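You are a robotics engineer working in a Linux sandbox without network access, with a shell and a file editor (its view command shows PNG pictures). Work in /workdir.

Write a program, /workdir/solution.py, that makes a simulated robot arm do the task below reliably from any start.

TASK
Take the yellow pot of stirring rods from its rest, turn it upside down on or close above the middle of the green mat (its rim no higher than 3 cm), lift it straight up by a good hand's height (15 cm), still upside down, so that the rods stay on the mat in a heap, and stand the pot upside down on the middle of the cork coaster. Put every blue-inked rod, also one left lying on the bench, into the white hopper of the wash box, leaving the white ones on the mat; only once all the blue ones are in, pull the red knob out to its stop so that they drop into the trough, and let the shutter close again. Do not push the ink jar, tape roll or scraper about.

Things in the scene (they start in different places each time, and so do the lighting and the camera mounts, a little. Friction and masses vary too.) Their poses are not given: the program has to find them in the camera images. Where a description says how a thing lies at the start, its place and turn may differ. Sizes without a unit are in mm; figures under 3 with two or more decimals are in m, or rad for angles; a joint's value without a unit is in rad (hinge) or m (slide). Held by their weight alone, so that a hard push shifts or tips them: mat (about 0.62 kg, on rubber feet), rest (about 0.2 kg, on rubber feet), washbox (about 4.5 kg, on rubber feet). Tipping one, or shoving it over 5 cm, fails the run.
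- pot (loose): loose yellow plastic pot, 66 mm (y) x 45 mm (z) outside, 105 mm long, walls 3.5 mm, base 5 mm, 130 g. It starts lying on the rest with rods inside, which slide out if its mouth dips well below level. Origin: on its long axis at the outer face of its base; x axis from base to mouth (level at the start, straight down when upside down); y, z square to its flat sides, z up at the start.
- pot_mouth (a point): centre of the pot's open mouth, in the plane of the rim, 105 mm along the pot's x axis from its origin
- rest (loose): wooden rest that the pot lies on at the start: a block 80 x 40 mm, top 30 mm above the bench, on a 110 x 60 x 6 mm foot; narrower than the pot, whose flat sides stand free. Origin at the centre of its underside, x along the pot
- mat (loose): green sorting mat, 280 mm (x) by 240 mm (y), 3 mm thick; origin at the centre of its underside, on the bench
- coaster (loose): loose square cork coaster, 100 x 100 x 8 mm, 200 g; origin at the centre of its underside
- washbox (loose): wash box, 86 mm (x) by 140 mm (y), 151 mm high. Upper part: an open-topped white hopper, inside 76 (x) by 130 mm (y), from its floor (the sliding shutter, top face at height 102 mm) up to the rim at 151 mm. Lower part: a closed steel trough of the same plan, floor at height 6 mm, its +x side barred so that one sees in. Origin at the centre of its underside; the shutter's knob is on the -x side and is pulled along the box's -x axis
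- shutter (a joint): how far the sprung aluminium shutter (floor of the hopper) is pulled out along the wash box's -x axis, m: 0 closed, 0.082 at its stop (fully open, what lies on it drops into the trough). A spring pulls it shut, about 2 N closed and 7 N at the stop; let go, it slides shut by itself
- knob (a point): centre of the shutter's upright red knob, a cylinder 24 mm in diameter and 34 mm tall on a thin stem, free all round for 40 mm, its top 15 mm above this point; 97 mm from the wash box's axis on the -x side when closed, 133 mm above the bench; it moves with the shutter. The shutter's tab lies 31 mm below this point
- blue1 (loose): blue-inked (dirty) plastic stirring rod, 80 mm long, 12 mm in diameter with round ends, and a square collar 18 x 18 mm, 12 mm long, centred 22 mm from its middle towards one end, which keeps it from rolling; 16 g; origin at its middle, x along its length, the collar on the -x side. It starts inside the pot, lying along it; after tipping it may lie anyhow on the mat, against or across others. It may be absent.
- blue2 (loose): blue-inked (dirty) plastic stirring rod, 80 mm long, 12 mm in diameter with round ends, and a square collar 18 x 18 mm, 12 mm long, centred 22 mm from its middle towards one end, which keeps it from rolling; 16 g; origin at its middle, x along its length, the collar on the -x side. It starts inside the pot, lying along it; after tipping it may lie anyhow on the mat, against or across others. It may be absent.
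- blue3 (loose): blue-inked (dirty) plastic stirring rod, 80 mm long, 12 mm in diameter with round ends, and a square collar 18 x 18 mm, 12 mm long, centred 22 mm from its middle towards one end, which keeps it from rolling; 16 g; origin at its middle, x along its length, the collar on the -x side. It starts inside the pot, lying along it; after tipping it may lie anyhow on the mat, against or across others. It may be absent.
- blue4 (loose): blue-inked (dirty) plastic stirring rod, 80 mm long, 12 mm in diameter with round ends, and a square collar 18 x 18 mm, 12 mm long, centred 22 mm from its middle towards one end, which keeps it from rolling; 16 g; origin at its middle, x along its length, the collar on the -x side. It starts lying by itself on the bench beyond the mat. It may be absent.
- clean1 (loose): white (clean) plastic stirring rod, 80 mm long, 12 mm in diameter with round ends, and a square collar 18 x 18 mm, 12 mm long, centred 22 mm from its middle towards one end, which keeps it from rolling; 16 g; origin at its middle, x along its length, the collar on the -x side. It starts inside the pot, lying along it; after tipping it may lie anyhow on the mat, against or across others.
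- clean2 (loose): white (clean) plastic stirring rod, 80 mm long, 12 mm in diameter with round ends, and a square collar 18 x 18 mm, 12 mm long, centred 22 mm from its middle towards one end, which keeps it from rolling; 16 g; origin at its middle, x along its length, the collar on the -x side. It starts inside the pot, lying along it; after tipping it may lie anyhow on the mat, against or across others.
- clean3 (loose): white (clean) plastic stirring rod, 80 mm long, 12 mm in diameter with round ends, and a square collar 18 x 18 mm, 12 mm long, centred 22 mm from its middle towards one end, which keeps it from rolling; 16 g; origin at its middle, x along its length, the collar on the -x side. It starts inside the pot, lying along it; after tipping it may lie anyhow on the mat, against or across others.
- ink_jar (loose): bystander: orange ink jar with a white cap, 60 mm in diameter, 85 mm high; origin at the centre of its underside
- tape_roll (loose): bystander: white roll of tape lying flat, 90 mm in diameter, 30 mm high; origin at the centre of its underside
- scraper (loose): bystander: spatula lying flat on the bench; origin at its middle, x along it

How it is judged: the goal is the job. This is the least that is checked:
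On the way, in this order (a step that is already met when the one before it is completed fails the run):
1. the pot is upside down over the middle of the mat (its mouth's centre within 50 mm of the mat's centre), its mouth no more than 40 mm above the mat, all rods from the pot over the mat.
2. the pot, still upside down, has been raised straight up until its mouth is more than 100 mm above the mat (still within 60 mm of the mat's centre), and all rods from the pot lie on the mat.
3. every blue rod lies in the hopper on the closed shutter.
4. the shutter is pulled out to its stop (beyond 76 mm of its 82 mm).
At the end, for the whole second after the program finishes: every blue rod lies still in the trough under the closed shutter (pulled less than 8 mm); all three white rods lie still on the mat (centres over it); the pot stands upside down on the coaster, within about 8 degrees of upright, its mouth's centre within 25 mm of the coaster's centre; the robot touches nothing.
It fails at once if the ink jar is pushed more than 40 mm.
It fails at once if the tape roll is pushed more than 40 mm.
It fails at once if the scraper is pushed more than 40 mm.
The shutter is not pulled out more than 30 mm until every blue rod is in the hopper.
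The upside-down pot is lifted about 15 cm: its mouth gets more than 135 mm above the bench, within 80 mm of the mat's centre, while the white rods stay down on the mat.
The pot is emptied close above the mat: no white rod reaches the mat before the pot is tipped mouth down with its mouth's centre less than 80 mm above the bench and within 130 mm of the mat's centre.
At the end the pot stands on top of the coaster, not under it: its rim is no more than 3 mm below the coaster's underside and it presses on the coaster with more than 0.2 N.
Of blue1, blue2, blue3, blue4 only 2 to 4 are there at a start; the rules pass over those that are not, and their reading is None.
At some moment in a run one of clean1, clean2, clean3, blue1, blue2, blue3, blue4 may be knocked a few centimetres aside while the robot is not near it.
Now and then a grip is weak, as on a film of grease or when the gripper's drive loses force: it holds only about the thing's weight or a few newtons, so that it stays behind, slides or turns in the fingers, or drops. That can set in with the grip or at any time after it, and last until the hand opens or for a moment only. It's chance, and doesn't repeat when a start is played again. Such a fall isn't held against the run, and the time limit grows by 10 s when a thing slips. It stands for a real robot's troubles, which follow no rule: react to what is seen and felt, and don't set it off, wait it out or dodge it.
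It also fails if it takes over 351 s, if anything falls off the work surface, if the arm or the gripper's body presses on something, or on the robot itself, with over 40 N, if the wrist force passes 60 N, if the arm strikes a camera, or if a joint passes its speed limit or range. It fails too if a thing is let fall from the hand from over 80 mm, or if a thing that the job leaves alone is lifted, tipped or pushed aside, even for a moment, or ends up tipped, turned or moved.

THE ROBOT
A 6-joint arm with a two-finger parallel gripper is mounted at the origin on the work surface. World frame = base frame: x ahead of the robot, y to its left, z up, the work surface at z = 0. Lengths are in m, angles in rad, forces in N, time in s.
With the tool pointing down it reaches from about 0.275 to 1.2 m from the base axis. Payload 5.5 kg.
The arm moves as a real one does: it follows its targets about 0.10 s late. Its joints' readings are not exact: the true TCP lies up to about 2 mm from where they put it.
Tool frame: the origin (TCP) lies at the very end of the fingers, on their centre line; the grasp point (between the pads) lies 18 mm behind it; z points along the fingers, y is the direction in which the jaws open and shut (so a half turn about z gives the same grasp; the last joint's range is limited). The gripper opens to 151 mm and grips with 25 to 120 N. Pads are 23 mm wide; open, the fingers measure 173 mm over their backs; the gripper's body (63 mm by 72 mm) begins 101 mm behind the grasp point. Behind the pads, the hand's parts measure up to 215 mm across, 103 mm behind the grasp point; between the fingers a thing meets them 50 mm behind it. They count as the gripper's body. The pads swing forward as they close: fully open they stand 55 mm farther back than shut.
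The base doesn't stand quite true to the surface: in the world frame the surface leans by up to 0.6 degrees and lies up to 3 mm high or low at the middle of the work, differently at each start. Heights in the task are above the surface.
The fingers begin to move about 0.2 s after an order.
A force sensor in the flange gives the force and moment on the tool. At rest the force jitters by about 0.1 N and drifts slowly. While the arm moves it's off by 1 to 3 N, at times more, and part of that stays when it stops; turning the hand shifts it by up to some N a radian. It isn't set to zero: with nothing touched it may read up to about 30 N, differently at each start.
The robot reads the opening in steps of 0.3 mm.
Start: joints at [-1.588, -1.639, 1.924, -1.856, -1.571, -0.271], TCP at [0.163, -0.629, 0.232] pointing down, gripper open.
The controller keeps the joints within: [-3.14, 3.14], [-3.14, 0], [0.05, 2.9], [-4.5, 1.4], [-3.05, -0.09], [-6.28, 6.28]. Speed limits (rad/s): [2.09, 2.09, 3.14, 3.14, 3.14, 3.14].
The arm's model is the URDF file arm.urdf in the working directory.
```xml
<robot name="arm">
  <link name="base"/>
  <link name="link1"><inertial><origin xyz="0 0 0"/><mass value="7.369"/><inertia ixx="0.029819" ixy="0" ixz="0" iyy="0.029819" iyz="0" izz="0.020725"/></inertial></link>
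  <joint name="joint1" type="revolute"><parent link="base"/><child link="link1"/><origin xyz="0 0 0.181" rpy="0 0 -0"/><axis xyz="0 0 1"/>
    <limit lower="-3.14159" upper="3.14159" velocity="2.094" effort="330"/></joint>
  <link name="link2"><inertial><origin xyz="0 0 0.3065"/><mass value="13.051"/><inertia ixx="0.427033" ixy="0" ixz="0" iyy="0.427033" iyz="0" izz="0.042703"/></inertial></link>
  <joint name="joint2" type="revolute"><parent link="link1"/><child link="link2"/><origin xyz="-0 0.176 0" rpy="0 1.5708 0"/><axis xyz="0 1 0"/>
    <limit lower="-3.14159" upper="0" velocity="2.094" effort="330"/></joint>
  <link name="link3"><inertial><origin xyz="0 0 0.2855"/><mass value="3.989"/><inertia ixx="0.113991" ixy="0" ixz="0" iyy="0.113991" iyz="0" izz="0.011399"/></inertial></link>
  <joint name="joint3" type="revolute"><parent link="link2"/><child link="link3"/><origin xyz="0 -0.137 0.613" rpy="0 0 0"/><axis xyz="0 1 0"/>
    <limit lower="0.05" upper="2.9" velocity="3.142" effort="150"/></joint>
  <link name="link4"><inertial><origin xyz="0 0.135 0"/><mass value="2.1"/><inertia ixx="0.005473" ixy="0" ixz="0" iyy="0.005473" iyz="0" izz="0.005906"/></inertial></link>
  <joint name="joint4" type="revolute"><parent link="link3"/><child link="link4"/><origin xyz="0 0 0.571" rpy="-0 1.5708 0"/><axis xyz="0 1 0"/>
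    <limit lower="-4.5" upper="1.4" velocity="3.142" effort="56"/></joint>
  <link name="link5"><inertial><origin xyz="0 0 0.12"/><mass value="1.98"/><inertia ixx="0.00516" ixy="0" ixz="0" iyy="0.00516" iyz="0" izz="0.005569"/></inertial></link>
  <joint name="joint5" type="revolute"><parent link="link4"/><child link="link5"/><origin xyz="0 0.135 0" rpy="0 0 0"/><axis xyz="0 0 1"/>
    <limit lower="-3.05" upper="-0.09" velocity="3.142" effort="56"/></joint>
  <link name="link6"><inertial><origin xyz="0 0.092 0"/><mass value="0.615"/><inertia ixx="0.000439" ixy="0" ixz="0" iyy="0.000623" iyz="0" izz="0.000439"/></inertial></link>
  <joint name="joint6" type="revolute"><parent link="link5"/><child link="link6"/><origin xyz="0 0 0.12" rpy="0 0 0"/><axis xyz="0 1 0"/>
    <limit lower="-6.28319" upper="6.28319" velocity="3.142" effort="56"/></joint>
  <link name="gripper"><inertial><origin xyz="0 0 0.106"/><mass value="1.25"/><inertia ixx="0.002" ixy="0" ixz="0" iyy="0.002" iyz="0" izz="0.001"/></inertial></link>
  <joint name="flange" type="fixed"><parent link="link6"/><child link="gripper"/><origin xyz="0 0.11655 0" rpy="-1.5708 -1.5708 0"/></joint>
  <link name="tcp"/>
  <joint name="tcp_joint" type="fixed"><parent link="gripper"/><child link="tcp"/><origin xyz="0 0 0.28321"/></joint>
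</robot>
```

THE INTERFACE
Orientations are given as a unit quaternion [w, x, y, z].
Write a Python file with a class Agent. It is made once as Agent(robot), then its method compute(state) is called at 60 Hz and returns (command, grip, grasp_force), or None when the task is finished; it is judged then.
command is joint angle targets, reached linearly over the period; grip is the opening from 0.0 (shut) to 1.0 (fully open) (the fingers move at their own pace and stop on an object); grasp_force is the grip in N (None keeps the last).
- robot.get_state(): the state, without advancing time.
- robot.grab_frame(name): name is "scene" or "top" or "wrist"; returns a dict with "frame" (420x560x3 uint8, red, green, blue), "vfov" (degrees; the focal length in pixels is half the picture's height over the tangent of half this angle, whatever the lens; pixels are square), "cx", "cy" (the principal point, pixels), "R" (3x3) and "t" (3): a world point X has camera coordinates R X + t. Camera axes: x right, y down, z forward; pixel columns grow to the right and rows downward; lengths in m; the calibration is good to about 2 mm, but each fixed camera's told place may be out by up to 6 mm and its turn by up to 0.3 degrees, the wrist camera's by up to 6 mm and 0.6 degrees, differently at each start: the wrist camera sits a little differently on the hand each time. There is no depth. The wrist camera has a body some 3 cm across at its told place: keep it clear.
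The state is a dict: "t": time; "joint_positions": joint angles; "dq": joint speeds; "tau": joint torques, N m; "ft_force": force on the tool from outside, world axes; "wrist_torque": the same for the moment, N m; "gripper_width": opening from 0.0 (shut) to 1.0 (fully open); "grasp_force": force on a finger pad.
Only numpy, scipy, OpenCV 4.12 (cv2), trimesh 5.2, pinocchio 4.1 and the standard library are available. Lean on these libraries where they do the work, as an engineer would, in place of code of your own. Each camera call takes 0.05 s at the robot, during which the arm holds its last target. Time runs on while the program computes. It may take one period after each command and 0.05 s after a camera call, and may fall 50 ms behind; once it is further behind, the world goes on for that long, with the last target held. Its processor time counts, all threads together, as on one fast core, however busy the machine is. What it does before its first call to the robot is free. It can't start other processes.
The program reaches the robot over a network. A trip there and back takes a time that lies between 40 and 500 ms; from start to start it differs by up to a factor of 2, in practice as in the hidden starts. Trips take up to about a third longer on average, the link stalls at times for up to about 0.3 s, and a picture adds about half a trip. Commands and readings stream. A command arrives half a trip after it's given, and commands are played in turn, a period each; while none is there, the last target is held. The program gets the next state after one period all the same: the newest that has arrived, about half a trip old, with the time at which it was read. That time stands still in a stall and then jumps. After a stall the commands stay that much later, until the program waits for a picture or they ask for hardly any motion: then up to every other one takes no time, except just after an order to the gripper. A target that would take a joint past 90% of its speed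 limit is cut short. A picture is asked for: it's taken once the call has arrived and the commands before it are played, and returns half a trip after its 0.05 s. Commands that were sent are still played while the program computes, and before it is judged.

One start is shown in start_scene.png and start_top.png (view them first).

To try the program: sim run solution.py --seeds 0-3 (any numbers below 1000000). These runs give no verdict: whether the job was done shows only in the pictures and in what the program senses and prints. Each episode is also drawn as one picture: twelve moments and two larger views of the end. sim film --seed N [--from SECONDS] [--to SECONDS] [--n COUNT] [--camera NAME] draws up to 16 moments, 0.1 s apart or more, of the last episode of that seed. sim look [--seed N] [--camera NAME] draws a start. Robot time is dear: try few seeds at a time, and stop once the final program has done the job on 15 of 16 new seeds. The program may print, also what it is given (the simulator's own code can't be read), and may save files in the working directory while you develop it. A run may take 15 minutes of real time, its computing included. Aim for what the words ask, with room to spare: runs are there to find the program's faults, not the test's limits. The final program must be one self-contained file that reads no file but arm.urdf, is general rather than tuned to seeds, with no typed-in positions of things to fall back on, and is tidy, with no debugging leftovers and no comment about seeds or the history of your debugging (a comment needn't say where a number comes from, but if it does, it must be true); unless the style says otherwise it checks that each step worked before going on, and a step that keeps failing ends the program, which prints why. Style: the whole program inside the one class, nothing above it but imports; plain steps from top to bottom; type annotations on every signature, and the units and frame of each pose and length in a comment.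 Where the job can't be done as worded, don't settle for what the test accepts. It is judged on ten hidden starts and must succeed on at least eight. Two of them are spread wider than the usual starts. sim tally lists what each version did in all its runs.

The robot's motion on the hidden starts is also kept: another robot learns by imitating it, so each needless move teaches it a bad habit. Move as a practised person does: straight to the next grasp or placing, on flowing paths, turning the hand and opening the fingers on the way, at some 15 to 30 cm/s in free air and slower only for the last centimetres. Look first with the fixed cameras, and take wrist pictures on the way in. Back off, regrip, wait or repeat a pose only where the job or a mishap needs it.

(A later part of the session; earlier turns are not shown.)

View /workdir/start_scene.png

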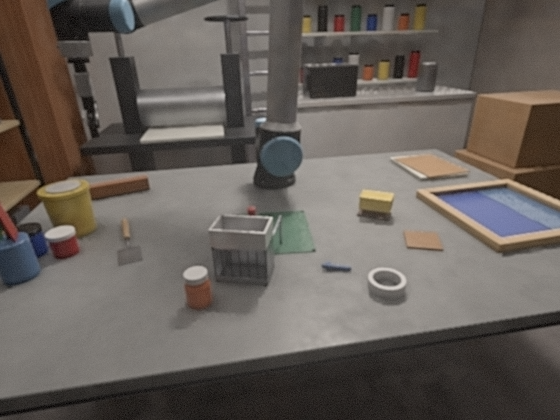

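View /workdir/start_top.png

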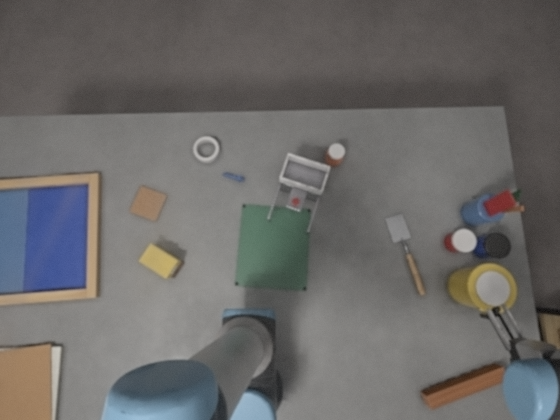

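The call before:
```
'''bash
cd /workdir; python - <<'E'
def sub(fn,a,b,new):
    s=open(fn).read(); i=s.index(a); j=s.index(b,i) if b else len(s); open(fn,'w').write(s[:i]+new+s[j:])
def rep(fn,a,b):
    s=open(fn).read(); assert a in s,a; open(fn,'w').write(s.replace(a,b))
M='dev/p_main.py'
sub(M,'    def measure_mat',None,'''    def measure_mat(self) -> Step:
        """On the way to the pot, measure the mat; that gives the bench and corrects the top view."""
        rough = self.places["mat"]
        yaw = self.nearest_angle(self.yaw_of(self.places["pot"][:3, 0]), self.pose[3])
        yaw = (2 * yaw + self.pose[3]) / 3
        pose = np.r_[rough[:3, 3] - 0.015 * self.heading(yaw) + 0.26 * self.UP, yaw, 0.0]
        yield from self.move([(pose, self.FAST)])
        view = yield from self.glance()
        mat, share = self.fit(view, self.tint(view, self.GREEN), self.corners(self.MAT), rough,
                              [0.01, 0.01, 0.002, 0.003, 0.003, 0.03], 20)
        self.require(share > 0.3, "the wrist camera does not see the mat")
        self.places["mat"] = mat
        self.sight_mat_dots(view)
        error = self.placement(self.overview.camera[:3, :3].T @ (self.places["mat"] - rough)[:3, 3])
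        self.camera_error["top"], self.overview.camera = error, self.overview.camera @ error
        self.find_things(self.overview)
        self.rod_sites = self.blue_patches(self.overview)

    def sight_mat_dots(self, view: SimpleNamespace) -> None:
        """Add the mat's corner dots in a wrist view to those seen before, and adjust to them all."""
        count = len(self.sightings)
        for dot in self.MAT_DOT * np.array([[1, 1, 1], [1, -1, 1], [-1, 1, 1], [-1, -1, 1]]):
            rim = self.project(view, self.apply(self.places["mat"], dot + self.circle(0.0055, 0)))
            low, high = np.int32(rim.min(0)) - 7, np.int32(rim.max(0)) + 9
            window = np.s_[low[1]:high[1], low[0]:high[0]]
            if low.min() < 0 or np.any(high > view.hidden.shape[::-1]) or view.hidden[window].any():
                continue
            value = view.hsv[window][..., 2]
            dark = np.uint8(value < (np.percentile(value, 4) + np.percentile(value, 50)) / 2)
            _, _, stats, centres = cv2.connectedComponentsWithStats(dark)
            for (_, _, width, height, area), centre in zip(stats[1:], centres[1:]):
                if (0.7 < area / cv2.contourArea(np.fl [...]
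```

```text
time 0.48
   blue 1.4 [9.6 6.9] [ 455.8 -129.6  500.9  -96.5]
   blue 1.13 [12.6 10.3] [450.2 -31.5 503.2 -49.7]
   blue 1.09 [9.3 6.3] [ 503.8 -166.4  527.4 -115.7]
   white 1.85 [9.1 6.1] [ 481.8 -136.5  517.7  -93.6]
   white 1.8 [9.3 9.9] [448.2 -70.4 504.1 -68.1]
   white 1.8 [9. 6.] [ 455.5 -110.1  502.4  -79.6]
plan 0.03 (np.float64(3.2), array([ 0.4992, -0.1764,  0.0041,  1.1353,  0.    ]), 0.03, 0.004, None)
time 0.42
   blue 1.39 [ 8.9 25. ] [476.9 -17.9 522.7  10.1]
   blue 1.37 [10.  25.3] [459.2  11.8 509.3  31.6]
   white 1.65 [9.6 6. ] [489.2   7.3 536.3  37.5]
   white 1.46 [18.1  5.9] [520.8   0.5 572.8  17.4]
   white 1.27 [9.2 6.2] [497.3  38.4 545.3  67.2]
plan 0.02 (np.float64(6.2), array([0.4493, 0.008 , 0.0044, 0.3753, 0.    ]), 0.022, 0.0015, None)
time 0.5
   blue 1.48 [27.6  5.9] [433.3 -59.8 478.5 -35. ]
   blue 1.27 [19.6  5.9] [445.3 -75.8 499.4 -70.8]
   blue 0.99 [9.1 6.1] [394.9 -15.6 446.3   6.5]
   white 1.79 [9. 6.] [405.6 -52.5 446.4 -14.2]
   white 1.28 [8.9 5.9] [431.6 -84.  475.4 -49.3]
   white 1.11 [9. 6.] [420.4 -69.2 459.5 -29.1]
plan 0.03 (np.float64(4.3), array([ 0.3775, -0.0232,  0.0113,  0.4074,  0.    ]), 0.019, 0.0035, None)
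time 0.53
   blue 1.3 [34.7 11.8] [584.8 -38.9 621.9  -3.8]
   blue 1.21 [32.9 11.7] [597.  -53.3 640.6 -25.2]
   blue 1.12 [36.1 11.7] [607.7 -68.  652.7 -45.4]
   white 1.4 [14.8 11.8] [581.1 -33.2 611.7  13.6]
   white 1.09 [25.6 11.7] [595.  -45.3 634.7  -8.3]
   white 1.13 [14.7 11.7] [607.  -63.  652.  -29.7]
plan 0.03 None
time 0.48
   blue 1.22 [30.8 11.7] [597.1 -53.2 640.7 -23.8]
   blue 1.18 [32.1 11.8] [584.6 -38.3 621.9  -1.9]
   blue 1.11 [32.  11.6] [609.  -67.7 655.7 -44.4]
   white 1.13 [14.8 11.8] [581.3 -33.1 612.6  13.3]
   white 0.93 [14.7 11.8] [596.7 -47.5 635.5  -7.2]
   white 1.08 [25.2 11.7] [607.  -59.  652.7 -29.6]
plan 0.03 None
0 KeyError('mat')
Traceback (most recent call last):
  File "/workdir/dev/t2.py", line 13, in <module>
    ims.append(draw(a,v,[a.apply(P['mat'],C(a.MAT)),a.apply(P['pot'],C(a.POT)),a.apply(P['coaster'],C(a.COASTER)),a.apply(P['box'],C(a.HOPPER)[1::2]),a.apply(P['jar'],a.circle(.03,.085)),a.apply(P['tape'],a.circle(.045,.03))],k=1,crop=(80,110,440,330)))
                                 ~^^^^^^^
KeyError: 'mat'
```

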